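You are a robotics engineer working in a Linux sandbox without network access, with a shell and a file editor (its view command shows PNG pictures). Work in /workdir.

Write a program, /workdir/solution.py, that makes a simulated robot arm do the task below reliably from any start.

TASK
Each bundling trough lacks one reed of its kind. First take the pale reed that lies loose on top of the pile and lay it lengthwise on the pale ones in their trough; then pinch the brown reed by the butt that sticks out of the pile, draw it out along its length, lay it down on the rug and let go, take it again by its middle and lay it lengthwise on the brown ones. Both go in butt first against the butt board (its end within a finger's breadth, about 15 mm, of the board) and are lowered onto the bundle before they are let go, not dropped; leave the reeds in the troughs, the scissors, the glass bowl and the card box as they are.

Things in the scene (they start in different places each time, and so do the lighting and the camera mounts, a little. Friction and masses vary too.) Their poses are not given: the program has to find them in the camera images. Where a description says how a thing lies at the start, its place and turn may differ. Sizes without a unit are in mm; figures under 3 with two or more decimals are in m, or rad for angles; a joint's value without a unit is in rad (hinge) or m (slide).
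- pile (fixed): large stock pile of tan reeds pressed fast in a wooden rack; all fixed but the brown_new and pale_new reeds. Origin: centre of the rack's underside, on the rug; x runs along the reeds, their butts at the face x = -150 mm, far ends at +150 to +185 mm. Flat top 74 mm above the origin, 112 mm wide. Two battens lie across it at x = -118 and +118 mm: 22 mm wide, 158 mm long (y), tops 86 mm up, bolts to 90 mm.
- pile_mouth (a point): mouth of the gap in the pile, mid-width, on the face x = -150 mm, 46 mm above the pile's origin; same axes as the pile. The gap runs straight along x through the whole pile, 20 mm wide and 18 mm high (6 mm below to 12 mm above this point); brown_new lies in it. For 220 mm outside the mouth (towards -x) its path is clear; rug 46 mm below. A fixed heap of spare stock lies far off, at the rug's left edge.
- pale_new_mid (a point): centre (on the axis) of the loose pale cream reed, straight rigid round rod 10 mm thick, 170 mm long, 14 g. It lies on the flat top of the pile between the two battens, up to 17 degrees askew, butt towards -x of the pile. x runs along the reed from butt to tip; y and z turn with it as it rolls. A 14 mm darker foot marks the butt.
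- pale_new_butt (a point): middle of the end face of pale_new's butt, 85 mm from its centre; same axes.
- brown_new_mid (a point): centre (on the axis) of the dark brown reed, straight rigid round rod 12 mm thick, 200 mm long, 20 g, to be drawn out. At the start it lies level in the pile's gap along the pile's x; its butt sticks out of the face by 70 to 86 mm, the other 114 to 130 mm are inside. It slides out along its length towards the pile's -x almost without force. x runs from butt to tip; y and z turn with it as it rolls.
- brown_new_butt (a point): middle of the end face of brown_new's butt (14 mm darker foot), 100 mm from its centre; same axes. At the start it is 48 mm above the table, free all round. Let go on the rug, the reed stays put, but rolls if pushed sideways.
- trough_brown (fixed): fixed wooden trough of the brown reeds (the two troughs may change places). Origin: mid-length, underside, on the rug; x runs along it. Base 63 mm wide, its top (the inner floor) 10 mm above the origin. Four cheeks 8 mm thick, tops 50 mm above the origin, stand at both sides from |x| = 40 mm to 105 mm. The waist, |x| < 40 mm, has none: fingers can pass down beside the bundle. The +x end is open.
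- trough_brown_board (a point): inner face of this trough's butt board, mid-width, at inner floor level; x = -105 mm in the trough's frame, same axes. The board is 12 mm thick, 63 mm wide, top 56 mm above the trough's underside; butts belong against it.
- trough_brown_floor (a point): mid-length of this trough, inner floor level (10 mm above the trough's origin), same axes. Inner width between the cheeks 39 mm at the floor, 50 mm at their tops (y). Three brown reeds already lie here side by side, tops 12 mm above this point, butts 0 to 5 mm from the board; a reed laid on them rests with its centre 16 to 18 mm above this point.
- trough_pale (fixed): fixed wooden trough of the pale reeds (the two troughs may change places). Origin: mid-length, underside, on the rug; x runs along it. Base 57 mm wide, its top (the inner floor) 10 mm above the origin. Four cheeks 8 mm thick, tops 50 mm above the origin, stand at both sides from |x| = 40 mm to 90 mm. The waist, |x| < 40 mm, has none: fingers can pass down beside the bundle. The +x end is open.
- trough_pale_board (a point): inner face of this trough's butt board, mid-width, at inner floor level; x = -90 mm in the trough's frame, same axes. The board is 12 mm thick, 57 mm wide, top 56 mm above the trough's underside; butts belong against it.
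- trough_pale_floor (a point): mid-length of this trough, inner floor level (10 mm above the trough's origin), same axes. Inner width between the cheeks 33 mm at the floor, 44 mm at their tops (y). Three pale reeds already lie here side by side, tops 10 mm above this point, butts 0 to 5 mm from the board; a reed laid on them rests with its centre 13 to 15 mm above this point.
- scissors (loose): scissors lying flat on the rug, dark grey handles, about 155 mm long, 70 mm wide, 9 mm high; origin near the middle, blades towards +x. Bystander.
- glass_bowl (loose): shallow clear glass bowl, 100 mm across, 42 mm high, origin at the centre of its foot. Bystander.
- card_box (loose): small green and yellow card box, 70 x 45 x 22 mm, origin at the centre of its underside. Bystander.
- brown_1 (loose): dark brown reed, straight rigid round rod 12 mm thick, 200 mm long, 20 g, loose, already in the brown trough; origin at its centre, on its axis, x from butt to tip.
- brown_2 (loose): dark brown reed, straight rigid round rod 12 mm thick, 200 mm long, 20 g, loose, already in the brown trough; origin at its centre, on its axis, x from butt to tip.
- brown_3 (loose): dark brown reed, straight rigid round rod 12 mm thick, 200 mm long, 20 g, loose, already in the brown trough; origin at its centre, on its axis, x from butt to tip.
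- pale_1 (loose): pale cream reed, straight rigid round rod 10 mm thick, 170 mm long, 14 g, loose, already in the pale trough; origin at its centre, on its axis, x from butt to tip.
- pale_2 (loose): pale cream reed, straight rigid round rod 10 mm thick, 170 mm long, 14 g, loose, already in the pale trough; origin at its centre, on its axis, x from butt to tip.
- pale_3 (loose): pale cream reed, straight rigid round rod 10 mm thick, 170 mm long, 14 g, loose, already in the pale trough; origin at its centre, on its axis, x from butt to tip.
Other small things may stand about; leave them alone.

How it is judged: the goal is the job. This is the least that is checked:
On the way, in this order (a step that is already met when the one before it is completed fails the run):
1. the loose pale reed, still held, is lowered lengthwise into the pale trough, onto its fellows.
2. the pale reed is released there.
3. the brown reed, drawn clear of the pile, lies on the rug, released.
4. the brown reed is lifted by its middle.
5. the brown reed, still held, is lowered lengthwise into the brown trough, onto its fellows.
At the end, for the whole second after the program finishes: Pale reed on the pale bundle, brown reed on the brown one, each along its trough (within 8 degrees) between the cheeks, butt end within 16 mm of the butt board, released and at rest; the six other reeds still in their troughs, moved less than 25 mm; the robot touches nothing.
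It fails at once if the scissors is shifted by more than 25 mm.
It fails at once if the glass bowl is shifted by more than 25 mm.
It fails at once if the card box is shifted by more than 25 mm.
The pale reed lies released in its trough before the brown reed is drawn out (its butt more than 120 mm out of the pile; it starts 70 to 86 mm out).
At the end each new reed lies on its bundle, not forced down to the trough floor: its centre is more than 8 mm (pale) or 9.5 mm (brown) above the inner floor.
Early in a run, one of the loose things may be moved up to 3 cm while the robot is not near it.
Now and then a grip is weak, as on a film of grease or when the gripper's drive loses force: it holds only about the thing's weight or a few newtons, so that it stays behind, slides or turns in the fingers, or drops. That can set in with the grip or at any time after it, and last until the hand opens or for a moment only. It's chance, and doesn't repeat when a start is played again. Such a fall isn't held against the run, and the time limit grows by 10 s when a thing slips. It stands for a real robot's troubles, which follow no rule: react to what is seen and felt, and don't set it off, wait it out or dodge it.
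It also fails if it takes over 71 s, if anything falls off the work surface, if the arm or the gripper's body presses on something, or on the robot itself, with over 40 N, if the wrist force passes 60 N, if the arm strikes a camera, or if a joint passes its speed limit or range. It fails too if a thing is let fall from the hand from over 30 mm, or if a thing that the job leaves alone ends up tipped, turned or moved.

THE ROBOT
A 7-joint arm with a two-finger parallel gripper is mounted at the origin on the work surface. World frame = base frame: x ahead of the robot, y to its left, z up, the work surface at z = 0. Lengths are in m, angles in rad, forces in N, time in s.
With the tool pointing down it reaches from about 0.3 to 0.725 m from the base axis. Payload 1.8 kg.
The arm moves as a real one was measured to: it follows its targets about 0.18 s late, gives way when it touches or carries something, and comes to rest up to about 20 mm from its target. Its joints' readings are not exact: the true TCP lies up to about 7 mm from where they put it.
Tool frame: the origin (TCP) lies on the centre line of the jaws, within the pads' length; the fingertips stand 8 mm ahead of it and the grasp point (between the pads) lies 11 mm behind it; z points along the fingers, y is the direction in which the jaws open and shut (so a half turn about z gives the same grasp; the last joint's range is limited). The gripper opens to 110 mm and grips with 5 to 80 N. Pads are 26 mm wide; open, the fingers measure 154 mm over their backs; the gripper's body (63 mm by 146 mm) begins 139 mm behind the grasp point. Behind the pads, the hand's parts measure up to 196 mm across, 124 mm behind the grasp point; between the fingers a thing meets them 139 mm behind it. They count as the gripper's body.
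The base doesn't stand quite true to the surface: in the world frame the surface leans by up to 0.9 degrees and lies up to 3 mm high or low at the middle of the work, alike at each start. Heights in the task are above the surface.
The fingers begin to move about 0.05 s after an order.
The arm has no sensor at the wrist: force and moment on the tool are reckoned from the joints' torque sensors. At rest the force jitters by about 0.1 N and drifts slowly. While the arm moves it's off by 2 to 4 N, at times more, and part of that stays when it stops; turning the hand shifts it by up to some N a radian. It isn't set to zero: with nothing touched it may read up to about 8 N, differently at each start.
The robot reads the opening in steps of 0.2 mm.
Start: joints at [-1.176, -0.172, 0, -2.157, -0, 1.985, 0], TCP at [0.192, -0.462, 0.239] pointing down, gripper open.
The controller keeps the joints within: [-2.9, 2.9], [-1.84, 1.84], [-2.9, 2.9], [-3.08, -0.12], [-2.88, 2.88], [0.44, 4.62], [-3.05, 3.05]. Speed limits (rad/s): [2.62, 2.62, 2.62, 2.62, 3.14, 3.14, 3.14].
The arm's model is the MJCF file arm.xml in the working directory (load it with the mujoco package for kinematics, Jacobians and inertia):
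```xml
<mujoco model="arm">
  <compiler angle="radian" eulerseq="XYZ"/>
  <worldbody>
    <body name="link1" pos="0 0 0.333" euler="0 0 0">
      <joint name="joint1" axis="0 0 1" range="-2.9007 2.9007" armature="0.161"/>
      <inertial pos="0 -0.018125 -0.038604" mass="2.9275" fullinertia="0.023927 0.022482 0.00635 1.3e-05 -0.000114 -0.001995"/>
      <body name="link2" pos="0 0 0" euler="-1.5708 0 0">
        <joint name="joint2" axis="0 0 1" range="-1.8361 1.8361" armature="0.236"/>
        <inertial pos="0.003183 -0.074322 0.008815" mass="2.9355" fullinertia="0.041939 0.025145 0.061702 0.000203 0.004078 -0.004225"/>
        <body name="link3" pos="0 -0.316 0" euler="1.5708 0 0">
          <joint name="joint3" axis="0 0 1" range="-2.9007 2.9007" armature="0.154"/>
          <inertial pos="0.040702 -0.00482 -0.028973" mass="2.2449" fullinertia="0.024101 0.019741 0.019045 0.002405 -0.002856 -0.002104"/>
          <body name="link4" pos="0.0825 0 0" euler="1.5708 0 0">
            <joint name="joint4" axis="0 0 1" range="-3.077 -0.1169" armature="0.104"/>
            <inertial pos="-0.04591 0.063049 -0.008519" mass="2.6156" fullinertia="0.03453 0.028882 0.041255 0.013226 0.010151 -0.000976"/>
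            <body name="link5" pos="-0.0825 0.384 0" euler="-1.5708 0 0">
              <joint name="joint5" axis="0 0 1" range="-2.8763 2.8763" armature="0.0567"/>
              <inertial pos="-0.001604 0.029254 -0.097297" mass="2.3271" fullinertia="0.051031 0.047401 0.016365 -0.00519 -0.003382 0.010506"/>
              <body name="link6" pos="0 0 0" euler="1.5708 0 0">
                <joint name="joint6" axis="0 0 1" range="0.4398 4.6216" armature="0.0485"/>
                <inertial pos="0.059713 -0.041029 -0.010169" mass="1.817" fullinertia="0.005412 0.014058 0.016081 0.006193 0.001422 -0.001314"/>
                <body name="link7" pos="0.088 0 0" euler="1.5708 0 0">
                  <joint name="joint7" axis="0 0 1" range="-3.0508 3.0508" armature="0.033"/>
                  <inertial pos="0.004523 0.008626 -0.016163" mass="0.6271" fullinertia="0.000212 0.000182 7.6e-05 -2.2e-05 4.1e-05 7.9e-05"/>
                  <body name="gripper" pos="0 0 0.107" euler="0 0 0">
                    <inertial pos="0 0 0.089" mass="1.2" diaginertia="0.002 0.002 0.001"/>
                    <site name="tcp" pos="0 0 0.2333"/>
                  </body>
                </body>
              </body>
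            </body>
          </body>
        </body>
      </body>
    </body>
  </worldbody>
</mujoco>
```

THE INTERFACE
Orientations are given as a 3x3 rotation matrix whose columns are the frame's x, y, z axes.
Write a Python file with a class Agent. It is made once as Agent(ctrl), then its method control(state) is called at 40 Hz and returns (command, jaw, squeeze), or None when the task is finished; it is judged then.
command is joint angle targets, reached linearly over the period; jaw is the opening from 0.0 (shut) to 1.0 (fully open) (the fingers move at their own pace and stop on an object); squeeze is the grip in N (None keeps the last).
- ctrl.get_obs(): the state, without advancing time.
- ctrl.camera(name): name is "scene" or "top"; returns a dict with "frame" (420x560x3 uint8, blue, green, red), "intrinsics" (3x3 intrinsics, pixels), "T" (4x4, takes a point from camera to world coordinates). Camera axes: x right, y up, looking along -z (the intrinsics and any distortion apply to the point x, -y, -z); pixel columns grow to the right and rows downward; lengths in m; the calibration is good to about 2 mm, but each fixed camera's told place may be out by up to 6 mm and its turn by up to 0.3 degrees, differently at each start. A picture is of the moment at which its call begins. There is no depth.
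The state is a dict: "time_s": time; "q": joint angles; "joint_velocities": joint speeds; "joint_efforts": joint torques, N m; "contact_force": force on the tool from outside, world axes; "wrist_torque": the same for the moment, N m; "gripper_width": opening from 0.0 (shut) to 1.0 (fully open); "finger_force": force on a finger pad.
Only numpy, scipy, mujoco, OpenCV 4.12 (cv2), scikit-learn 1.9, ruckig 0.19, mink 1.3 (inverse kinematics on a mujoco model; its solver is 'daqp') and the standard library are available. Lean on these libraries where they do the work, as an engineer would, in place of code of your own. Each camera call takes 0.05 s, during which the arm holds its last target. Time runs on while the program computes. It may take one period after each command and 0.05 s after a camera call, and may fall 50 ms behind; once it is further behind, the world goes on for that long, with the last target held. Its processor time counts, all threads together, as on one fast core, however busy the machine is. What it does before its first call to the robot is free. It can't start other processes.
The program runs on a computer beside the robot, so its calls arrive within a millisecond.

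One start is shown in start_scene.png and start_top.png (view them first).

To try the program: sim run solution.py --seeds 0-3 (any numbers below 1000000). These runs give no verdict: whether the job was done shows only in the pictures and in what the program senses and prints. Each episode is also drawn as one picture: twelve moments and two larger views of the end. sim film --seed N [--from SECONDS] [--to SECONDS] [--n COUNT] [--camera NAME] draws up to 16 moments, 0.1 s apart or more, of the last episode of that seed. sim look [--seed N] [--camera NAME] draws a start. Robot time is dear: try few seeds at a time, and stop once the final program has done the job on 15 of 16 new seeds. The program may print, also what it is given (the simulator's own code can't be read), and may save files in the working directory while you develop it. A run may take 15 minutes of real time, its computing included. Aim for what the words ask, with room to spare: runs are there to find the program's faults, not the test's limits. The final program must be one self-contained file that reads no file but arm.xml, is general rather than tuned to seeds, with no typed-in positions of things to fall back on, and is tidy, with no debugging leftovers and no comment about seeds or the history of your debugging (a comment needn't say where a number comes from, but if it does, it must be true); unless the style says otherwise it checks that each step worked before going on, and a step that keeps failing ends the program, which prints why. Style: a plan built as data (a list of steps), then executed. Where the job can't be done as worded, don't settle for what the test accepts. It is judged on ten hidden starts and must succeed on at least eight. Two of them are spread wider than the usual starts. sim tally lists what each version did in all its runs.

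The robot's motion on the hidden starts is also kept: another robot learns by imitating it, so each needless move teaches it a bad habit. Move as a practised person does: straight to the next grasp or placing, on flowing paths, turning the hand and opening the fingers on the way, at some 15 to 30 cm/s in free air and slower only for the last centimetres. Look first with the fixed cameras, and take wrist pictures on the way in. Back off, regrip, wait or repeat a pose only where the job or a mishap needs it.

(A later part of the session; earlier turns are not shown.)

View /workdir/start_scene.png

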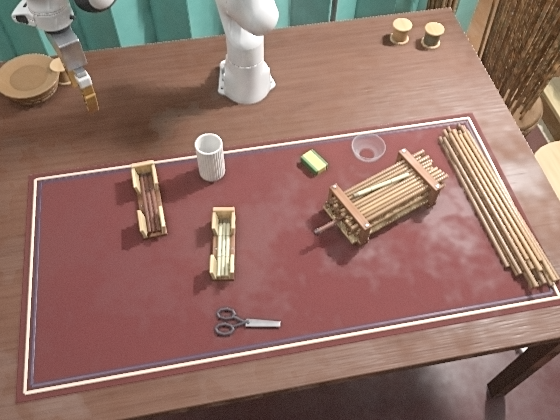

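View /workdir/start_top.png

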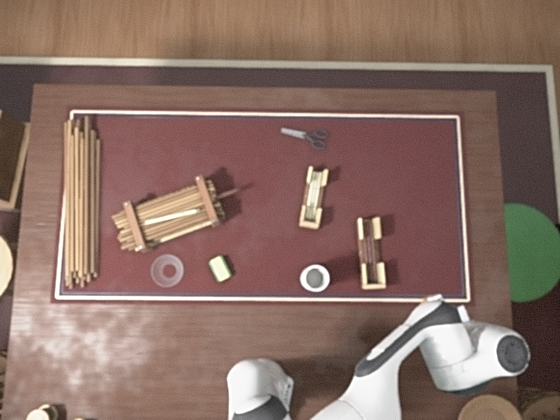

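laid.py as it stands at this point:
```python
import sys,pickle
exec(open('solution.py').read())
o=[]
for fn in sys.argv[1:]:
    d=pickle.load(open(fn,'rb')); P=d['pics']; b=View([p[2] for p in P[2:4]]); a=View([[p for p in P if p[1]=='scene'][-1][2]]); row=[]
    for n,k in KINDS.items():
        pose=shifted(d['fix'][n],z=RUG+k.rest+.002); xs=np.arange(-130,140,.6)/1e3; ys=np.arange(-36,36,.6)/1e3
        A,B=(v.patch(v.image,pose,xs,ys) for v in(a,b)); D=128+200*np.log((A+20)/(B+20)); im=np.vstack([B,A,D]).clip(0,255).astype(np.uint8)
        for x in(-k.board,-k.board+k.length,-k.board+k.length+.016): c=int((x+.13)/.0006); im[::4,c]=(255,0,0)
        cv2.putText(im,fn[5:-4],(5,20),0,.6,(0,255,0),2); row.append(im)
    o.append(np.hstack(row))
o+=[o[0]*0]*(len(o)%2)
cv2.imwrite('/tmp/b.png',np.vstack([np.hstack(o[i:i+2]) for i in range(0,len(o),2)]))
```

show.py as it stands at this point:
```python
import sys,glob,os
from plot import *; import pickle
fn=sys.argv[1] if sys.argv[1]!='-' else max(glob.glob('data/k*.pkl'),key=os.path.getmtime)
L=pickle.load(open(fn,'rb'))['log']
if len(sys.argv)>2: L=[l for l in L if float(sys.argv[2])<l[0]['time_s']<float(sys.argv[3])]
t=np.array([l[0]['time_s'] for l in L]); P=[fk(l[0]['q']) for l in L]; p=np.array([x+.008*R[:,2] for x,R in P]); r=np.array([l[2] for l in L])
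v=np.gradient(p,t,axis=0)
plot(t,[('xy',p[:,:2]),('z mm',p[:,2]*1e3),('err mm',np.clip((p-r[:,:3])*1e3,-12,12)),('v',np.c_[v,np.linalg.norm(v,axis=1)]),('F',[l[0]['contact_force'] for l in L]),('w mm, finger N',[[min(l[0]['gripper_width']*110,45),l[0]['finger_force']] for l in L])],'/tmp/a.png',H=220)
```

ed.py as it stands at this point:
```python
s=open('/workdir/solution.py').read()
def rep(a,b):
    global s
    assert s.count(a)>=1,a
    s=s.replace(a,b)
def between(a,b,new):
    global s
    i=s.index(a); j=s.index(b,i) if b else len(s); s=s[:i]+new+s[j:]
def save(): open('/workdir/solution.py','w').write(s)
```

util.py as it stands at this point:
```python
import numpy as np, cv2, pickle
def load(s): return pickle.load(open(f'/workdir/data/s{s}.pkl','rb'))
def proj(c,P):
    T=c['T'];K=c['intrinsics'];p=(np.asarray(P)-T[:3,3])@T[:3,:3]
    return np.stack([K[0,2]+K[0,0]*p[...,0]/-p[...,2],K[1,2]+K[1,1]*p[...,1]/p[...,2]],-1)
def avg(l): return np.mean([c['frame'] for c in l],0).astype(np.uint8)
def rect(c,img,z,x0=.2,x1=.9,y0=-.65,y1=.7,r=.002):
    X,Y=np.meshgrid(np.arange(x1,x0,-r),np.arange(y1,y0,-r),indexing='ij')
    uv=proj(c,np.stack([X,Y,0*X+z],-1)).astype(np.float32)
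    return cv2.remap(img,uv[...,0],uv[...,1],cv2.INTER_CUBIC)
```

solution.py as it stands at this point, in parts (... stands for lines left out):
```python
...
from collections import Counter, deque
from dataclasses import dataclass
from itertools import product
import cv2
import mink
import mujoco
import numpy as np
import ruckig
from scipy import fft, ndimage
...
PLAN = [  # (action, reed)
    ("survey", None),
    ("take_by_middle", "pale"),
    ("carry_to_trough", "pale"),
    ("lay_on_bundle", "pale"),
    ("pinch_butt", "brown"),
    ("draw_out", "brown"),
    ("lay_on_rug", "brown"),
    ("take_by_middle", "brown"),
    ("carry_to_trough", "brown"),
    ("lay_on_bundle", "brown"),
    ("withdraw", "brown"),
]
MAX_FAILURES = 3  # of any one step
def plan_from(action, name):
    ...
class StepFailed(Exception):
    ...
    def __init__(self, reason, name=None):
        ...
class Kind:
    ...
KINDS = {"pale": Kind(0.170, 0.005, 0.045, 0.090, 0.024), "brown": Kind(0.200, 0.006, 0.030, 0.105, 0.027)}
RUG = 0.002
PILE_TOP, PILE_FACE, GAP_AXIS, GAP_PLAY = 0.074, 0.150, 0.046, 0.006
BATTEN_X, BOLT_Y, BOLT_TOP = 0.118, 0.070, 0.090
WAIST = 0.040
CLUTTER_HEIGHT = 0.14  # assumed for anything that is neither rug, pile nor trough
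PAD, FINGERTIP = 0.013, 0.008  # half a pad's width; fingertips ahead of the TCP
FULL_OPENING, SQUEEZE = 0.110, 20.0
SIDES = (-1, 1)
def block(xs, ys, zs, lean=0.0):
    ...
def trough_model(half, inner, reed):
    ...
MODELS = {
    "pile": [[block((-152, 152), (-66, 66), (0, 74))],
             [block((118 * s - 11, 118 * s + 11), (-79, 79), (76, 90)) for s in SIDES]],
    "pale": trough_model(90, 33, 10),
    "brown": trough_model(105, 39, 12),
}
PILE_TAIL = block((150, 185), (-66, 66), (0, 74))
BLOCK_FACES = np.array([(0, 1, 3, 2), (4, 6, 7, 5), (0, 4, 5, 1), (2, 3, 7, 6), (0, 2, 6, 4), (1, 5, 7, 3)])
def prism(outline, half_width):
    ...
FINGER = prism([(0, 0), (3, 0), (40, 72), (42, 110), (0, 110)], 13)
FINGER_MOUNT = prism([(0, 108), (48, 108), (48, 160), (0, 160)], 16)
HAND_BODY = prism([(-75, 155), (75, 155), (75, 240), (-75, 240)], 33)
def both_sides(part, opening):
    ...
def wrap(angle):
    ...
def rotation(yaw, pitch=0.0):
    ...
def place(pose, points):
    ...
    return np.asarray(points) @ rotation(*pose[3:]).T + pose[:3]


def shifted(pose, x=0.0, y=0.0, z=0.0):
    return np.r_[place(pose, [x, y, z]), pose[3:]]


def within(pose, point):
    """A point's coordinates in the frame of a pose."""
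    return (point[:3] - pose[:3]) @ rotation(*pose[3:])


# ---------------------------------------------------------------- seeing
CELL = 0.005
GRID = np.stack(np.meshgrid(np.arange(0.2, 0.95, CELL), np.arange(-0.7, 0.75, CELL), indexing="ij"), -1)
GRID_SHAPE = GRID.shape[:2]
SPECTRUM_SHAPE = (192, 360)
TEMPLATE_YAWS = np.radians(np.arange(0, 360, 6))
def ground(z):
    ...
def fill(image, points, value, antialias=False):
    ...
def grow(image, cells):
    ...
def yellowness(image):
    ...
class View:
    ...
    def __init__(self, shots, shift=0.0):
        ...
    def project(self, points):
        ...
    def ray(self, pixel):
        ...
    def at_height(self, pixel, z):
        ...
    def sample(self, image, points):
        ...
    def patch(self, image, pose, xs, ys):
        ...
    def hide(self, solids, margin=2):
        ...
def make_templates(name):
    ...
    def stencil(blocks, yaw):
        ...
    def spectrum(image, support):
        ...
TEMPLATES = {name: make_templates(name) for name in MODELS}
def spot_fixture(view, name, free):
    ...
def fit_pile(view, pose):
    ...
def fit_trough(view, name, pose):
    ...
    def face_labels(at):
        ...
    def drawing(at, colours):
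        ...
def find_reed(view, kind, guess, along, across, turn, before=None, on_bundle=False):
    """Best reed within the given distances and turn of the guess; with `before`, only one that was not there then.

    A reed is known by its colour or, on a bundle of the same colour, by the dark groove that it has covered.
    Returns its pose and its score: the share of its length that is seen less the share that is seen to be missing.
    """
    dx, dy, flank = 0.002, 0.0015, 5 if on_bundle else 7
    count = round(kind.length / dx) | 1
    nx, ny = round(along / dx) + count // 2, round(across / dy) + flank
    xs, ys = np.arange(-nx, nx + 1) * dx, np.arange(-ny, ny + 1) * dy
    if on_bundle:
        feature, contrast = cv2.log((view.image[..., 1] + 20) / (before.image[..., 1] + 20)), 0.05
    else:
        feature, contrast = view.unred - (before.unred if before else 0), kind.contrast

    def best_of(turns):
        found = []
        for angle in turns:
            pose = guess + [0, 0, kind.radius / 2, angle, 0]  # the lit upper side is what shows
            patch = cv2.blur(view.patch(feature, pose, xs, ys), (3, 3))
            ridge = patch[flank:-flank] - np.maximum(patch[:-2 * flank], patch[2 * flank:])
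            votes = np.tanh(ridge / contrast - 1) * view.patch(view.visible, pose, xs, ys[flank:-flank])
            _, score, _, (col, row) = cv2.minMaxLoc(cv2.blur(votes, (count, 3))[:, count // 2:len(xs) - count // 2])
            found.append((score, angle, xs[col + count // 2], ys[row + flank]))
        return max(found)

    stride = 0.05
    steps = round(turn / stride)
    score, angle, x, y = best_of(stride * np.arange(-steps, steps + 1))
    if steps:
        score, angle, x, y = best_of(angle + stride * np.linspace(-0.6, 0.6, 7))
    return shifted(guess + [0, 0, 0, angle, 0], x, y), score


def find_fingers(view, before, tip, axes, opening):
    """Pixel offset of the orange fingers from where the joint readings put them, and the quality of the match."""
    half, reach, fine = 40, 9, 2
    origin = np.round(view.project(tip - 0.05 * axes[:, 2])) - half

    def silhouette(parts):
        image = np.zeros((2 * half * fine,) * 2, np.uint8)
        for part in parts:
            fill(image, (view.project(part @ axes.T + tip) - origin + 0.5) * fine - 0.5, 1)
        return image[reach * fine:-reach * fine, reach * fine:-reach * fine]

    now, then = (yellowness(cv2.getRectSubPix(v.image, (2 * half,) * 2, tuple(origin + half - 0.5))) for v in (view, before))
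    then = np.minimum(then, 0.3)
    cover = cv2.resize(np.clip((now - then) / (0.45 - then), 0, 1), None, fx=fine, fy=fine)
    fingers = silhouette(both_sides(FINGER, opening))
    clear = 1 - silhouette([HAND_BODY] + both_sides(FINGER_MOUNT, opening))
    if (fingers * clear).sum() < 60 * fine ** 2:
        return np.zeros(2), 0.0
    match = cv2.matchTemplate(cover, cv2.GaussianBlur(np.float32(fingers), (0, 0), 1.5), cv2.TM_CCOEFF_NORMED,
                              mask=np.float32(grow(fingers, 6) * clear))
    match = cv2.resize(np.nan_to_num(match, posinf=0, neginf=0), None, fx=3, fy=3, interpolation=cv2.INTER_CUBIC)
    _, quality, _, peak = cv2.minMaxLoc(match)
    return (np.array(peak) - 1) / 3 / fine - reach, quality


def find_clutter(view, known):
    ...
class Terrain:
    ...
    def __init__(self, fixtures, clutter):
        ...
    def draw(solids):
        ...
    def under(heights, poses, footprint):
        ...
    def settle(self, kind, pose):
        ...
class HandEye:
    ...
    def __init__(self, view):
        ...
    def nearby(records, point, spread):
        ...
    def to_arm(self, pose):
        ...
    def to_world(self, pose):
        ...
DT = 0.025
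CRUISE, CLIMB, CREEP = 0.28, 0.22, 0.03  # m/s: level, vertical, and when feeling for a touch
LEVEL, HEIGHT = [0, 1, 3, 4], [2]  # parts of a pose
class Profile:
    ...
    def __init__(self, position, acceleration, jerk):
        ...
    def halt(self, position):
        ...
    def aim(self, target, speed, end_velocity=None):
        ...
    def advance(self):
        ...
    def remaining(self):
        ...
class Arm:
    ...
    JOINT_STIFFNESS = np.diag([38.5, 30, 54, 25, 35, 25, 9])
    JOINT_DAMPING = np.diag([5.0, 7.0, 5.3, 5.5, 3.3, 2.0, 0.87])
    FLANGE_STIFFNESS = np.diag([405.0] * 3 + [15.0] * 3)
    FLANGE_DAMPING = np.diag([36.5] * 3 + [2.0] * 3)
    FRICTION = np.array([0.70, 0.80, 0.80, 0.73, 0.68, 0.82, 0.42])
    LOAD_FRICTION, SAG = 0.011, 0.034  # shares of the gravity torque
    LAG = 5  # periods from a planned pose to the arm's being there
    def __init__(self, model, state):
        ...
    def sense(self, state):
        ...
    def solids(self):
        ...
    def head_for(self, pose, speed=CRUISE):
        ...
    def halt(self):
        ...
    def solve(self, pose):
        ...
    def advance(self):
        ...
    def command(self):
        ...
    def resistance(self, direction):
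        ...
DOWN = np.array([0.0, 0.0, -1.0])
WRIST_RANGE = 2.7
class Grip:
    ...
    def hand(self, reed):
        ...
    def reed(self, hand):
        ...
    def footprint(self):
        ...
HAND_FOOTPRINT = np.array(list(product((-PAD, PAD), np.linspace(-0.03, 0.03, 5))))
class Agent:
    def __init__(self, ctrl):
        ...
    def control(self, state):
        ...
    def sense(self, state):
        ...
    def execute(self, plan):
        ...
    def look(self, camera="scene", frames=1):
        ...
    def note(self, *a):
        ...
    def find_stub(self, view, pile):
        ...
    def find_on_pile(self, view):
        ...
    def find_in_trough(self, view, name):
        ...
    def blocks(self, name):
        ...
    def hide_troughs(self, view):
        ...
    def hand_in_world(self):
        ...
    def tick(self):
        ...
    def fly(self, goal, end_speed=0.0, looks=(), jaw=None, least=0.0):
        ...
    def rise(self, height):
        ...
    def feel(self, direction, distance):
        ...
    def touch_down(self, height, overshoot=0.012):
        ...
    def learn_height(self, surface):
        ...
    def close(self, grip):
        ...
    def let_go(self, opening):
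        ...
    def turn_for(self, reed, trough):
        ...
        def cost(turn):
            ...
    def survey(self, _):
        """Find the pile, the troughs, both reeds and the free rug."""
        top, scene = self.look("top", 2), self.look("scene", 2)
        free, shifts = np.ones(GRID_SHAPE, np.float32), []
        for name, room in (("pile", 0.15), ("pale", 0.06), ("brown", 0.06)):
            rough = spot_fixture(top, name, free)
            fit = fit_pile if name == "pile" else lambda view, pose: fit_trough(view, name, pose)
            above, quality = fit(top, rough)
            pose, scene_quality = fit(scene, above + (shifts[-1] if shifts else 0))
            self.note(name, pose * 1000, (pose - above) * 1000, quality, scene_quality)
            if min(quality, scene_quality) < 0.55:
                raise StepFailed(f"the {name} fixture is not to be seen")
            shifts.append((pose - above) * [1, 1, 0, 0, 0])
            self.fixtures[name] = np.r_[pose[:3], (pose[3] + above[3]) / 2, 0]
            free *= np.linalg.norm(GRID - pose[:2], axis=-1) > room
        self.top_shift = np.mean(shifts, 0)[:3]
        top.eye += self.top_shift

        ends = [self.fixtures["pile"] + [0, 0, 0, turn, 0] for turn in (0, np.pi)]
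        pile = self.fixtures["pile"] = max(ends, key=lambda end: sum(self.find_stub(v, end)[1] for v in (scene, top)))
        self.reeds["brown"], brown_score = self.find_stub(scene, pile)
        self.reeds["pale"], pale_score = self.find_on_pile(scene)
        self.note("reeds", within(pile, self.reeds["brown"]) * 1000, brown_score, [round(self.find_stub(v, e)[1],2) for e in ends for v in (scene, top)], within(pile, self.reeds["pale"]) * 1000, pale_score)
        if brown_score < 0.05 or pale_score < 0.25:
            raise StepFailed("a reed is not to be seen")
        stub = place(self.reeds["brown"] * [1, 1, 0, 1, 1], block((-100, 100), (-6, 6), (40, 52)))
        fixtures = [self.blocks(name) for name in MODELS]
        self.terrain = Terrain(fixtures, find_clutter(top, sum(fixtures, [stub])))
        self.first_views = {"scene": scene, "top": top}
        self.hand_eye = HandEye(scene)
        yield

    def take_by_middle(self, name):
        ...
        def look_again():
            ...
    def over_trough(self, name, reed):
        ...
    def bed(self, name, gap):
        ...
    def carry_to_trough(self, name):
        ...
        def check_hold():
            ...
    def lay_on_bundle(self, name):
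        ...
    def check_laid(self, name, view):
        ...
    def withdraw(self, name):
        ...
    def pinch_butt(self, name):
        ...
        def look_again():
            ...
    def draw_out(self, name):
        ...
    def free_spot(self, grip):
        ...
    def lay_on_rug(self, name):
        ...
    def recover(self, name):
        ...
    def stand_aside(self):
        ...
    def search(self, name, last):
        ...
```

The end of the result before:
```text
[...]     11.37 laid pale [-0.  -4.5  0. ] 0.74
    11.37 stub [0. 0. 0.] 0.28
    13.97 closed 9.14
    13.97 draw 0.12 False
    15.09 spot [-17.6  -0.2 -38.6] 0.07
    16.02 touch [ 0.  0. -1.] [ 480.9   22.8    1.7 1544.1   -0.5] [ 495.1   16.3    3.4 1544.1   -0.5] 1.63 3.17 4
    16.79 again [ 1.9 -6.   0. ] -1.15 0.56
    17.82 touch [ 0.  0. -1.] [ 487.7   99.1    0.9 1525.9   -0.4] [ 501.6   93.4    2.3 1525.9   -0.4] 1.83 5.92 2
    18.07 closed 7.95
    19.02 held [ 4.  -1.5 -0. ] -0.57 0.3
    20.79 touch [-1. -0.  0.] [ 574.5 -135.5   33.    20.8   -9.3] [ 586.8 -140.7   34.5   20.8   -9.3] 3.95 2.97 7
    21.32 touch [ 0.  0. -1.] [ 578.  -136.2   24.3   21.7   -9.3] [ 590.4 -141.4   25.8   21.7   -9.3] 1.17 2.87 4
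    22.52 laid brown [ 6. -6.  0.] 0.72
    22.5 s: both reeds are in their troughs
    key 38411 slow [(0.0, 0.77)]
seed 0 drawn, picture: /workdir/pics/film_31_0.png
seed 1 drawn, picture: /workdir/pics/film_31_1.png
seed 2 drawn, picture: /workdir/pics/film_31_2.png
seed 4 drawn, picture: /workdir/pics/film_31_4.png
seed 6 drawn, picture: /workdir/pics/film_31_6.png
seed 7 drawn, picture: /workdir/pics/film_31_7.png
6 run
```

```bash
cd /workdir; grep -h "failed" last.txt; python laid.py data/r[012467].pkl; python show.py data/r1.pkl 19 23
```

View /tmp/b.png

View /tmp/a.png

```text
    11.1 s: pinch_butt (brown) failed: the fingers closed to 1 mm, not on the reed
    4.8 s: carry_to_trough (pale) failed: the reed has left the fingers
    10.7 s: pinch_butt (brown) failed: the fingers closed to 1 mm, not on the reed
```

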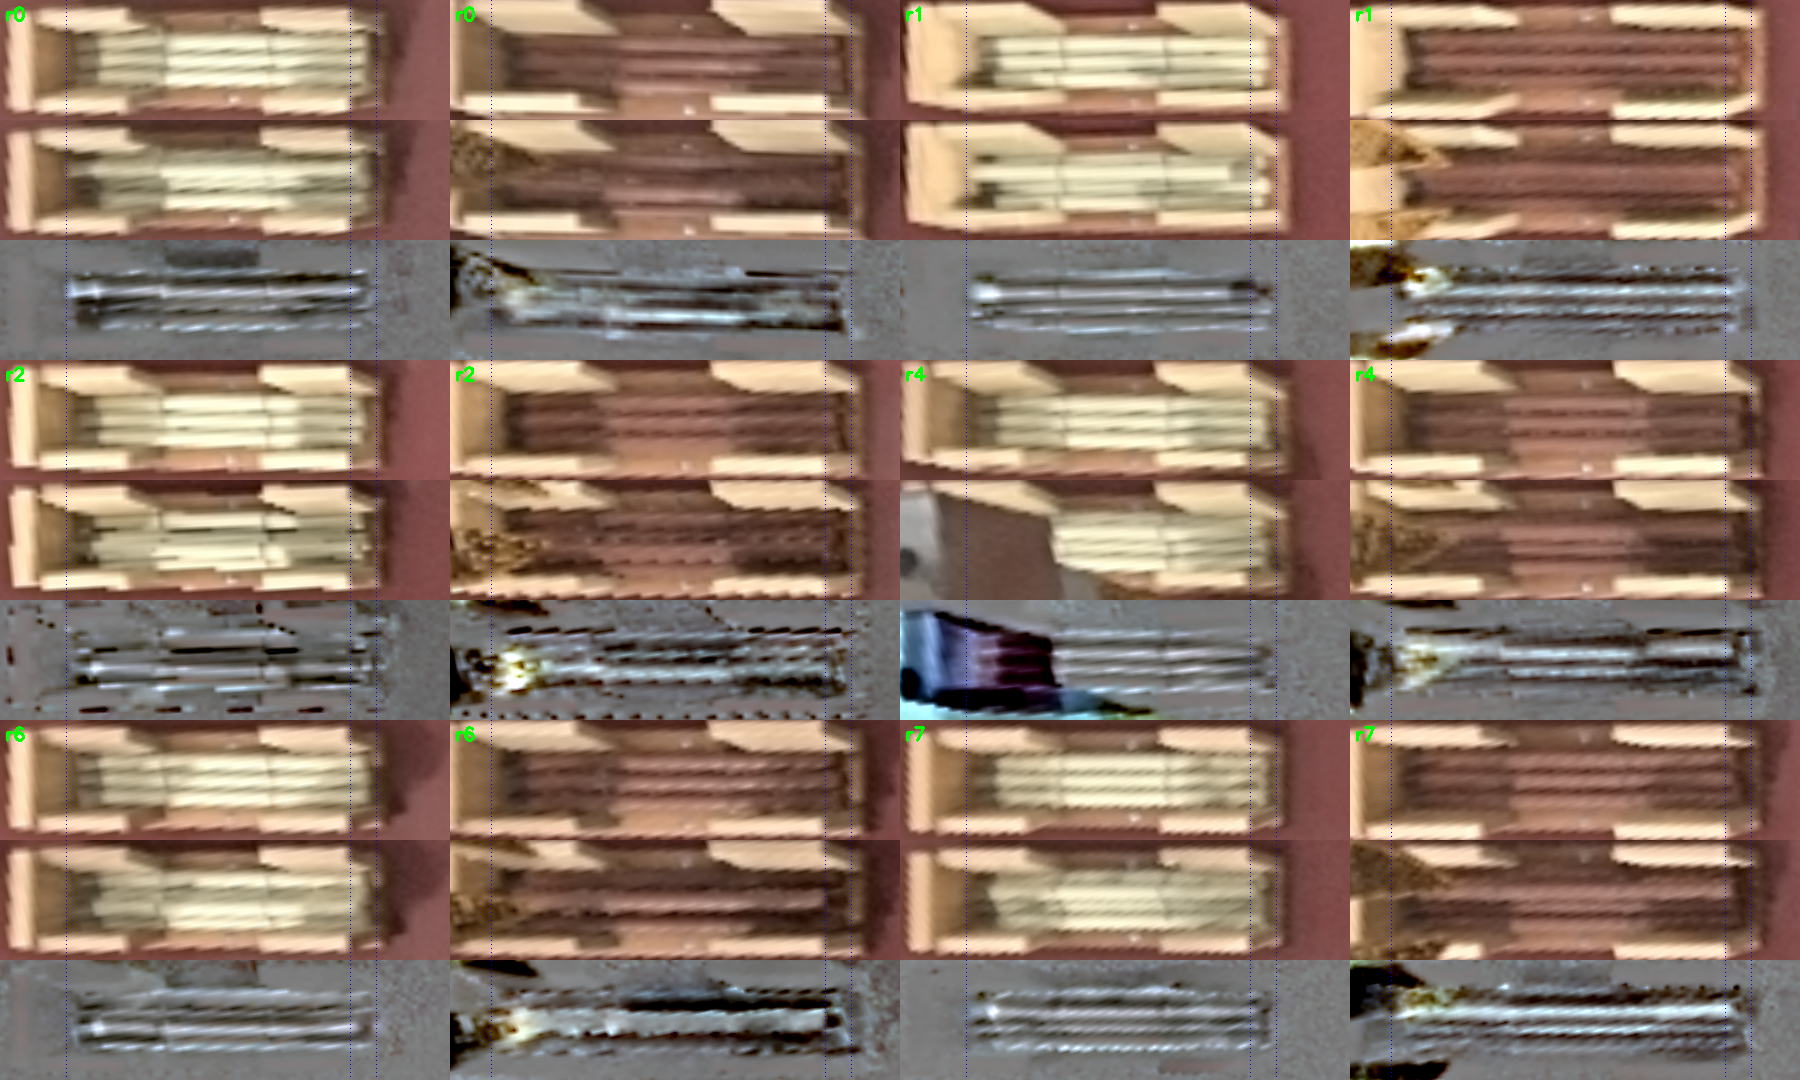

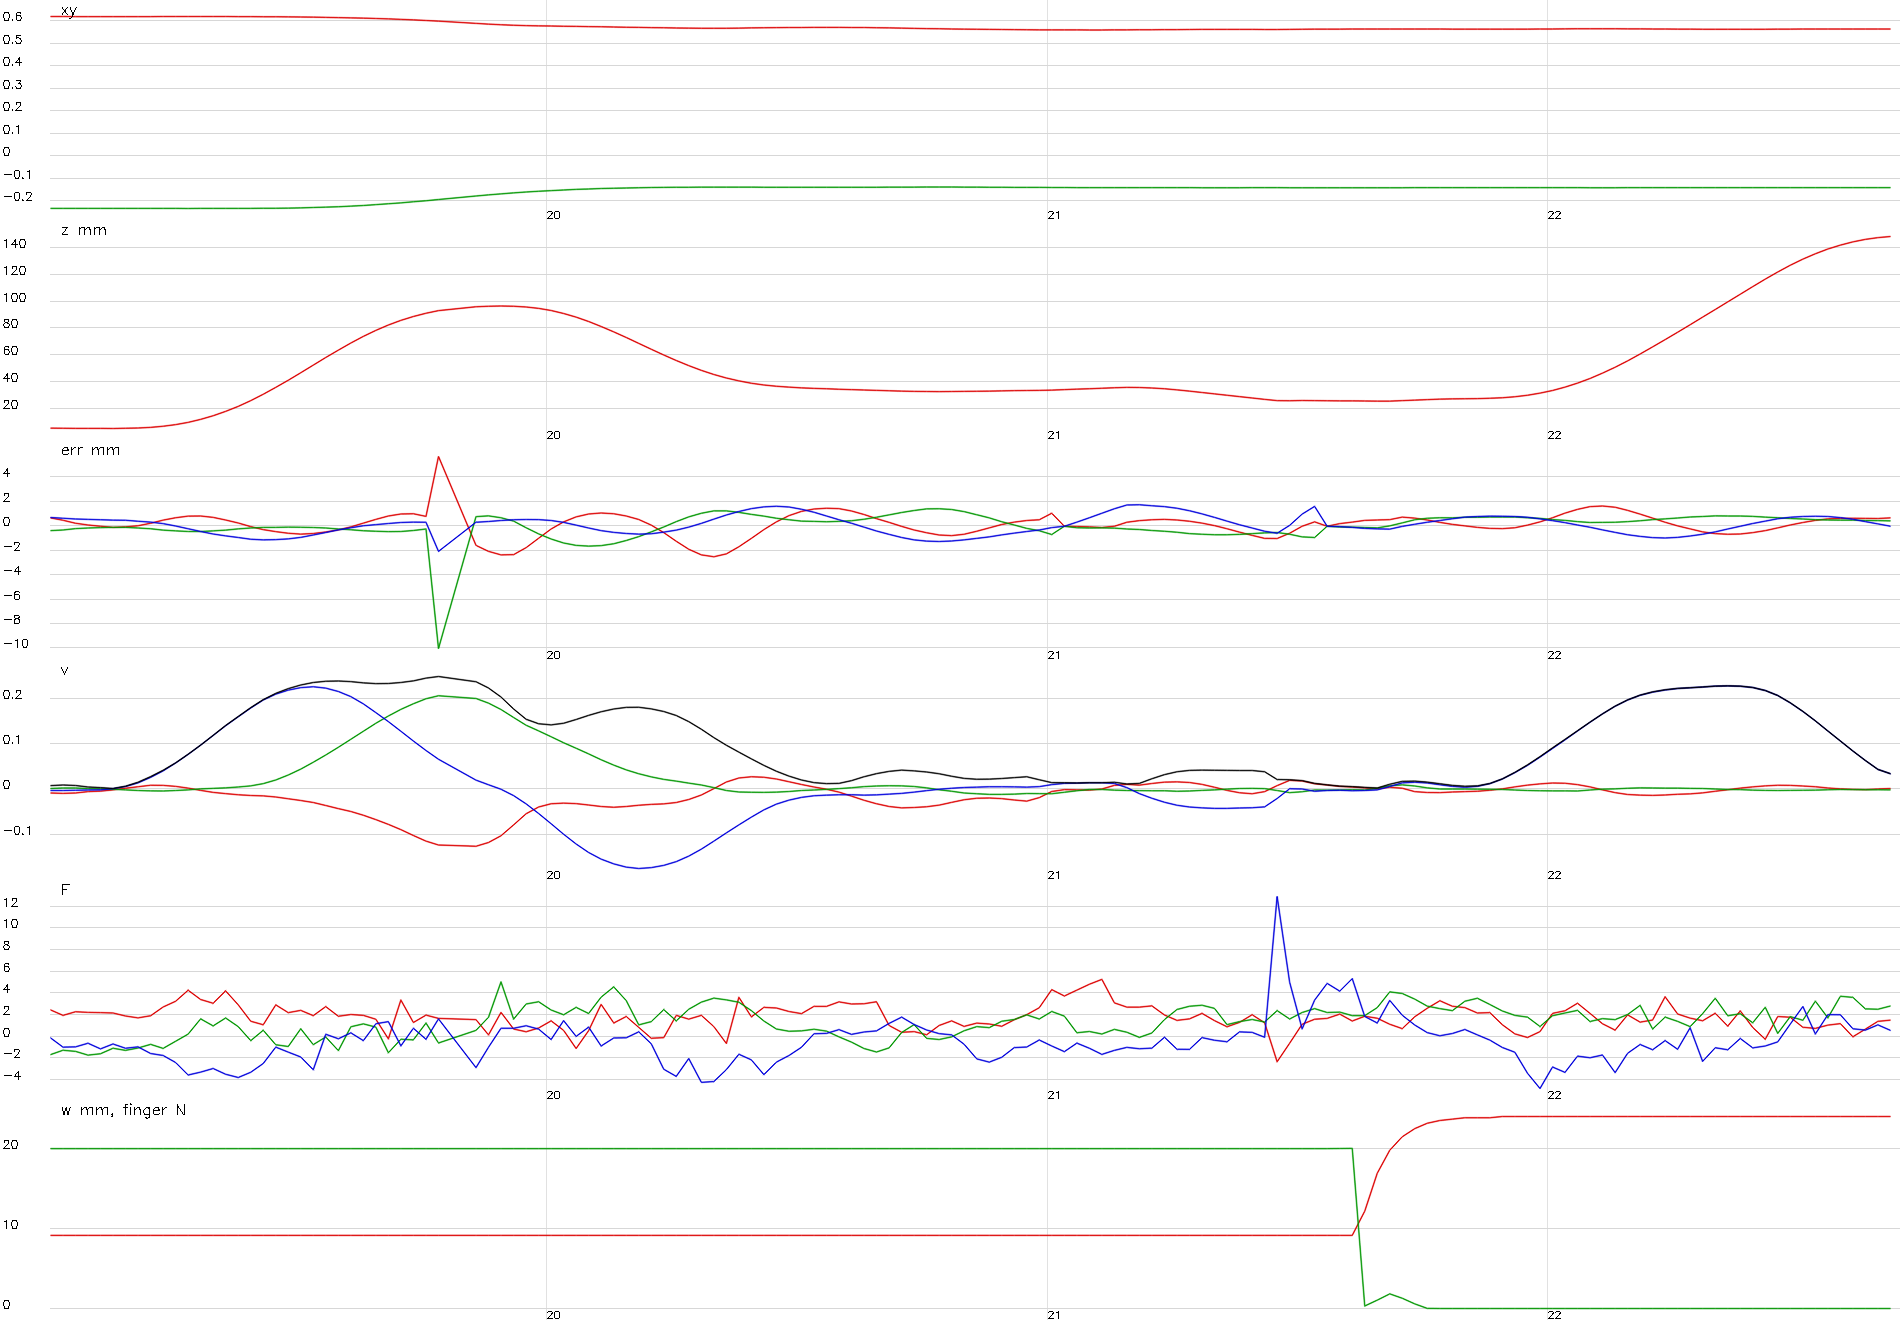

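```bash
cd /workdir; python - <<'E'
from ed import *
# prior towards the guess
rep("""            _, score, _, (col, row) = cv2.minMaxLoc(cv2.blur(votes, (count, 3))[:, count // 2:len(xs) - count // 2])
            found.append((score, angle, xs[col + count // 2], ys[row + flank]))
""","""            scores = cv2.blur(votes, (count, 3))[:, centres]
            _, best, _, (col, row) = cv2.minMaxLoc(scores - doubt)
            found.append((best, scores[row, col], angle, xs[centres][col], ys[row + flank]))
""")
rep("        return max(found)\n\n    stride","        return max(found)[1:]\n\n    stride")
rep("    if on_bundle:\n        feature","""    centres = slice(count // 2, len(xs) - count // 2)
    doubt = np.float32(np.minimum(1.5 * np.abs(xs[centres]), 0.08))  # where an end is hidden, the guess stands
    if on_bundle:
        feature""")
rep("def find_fingers(",'''def foot_shade(views, kind, reed):
    """How much darker the reed is at its supposed butt than at its tip, as a log ratio."""
    xs, ys = kind.length / 2 - np.linspace(0.003, 0.011, 5), np.array([-0.001, 0.001])
    upper = shifted(reed, z=kind.radius / 2)
    butt, tip = (sum(view.patch(view.image, upper, side * xs, ys)[..., 2].mean() for view in views) for side in SIDES)
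    return np.log(tip / butt)


def find_fingers(''')
rep("def within(pose, point):",'''def end_for_end(pose):
    return np.r_[pose[:3], pose[3] + np.pi, -pose[4]]


def within(pose, point):''')
rep("ends = [self.fixtures[\"pile\"] + [0, 0, 0, turn, 0] for turn in (0, np.pi)]","ends = self.fixtures[\"pile\"], end_for_end(self.fixtures[\"pile\"])")
save()
E
cat > off.py <<'E'
import pickle,sys
exec(open('solution.py').read()+open('tail.py').read())
o=[]
for s in range(16):
    D=pickle.load(open(f'data/s{s}.pkl','rb'))
    class C:
        k=0
        def camera(self,n): self.k+=1; return D[n][self.k%2]
        def get_obs(self): return D['st']
    a=Agent(C()); a.note=lambda *x:None; a.arm=Arm(a.model,D['st']); next(a.survey(None)); V=a.first_views; k=KINDS['pale']
    r=[a.find_on_pile(v)[0] for v in V.values()]
    print(s,*['%.2f'%foot_shade([v],k,x) for v,x in zip(V.values(),r)],'%.2f'%foot_shade(V.values(),k,r[0]),within(r[0],r[1])*1e3,within(a.fixtures['pile'],a.reeds['brown'])*1e3)
    o.append(np.hstack([v.patch(v.image,shifted(x,z=.0025),np.arange(-110,110,.5)/1e3,np.arange(-15,15,.5)/1e3) for v,x in zip(V.values(),r)])); o[-1][:,[50,390,490,830]]=(255,0,0)
cv2.imwrite('/tmp/a.png',np.vstack(o).astype(np.uint8))
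E
python off.py
```

View /tmp/a.png

```text
0 0.22 0.08 0.19 [ 2.  -1.5  0. ] [-128.     4.5   48. ]
1 -0.07 -0.17 -0.11 [-0.   1.5  0. ] [-130.   -0.   48.]
2 0.18 0.11 0.20 [4. 0. 0.] [-132.    3.   48.]
3 0.19 0.10 0.22 [4. 0. 0.] [-140.     1.5   48. ]
4 0.18 0.17 0.13 [-2.  -1.5  0. ] [-132.     1.5   48. ]
5 0.06 0.24 0.09 [-1.8 -0.2  0. ] [-134.     1.5   48. ]
6 0.20 0.07 0.15 [ 2. -0.  0.] [-120.     4.5   48. ]
7 0.17 0.10 0.10 [-2.   1.5  0. ] [-134.     4.5   48. ]
8 0.15 0.06 0.15 [4.  1.5 0. ] [-124.    0.   48.]
9 0.03 0.20 0.08 [-1.8 -0.   0. ] [-128.     1.5   48. ]
10 0.14 0.08 0.14 [ 2.  -1.5  0. ] [-132.   -0.   48.]
11 0.16 0.07 0.21 [4.  1.5 0. ] [-140.    9.   48.]
12 0.08 0.17 0.17 [4.1 1.4 0. ] [-130.     1.5   48. ]
13 0.18 0.21 0.22 [2. 3. 0.] [-138.     4.5   48. ]
14 0.12 0.21 0.17 [0.  1.5 0. ] [-126.   -0.   48.]
15 0.09 0.16 0.20 [4.  1.5 0. ] [-130.    -1.5   48. ]
```

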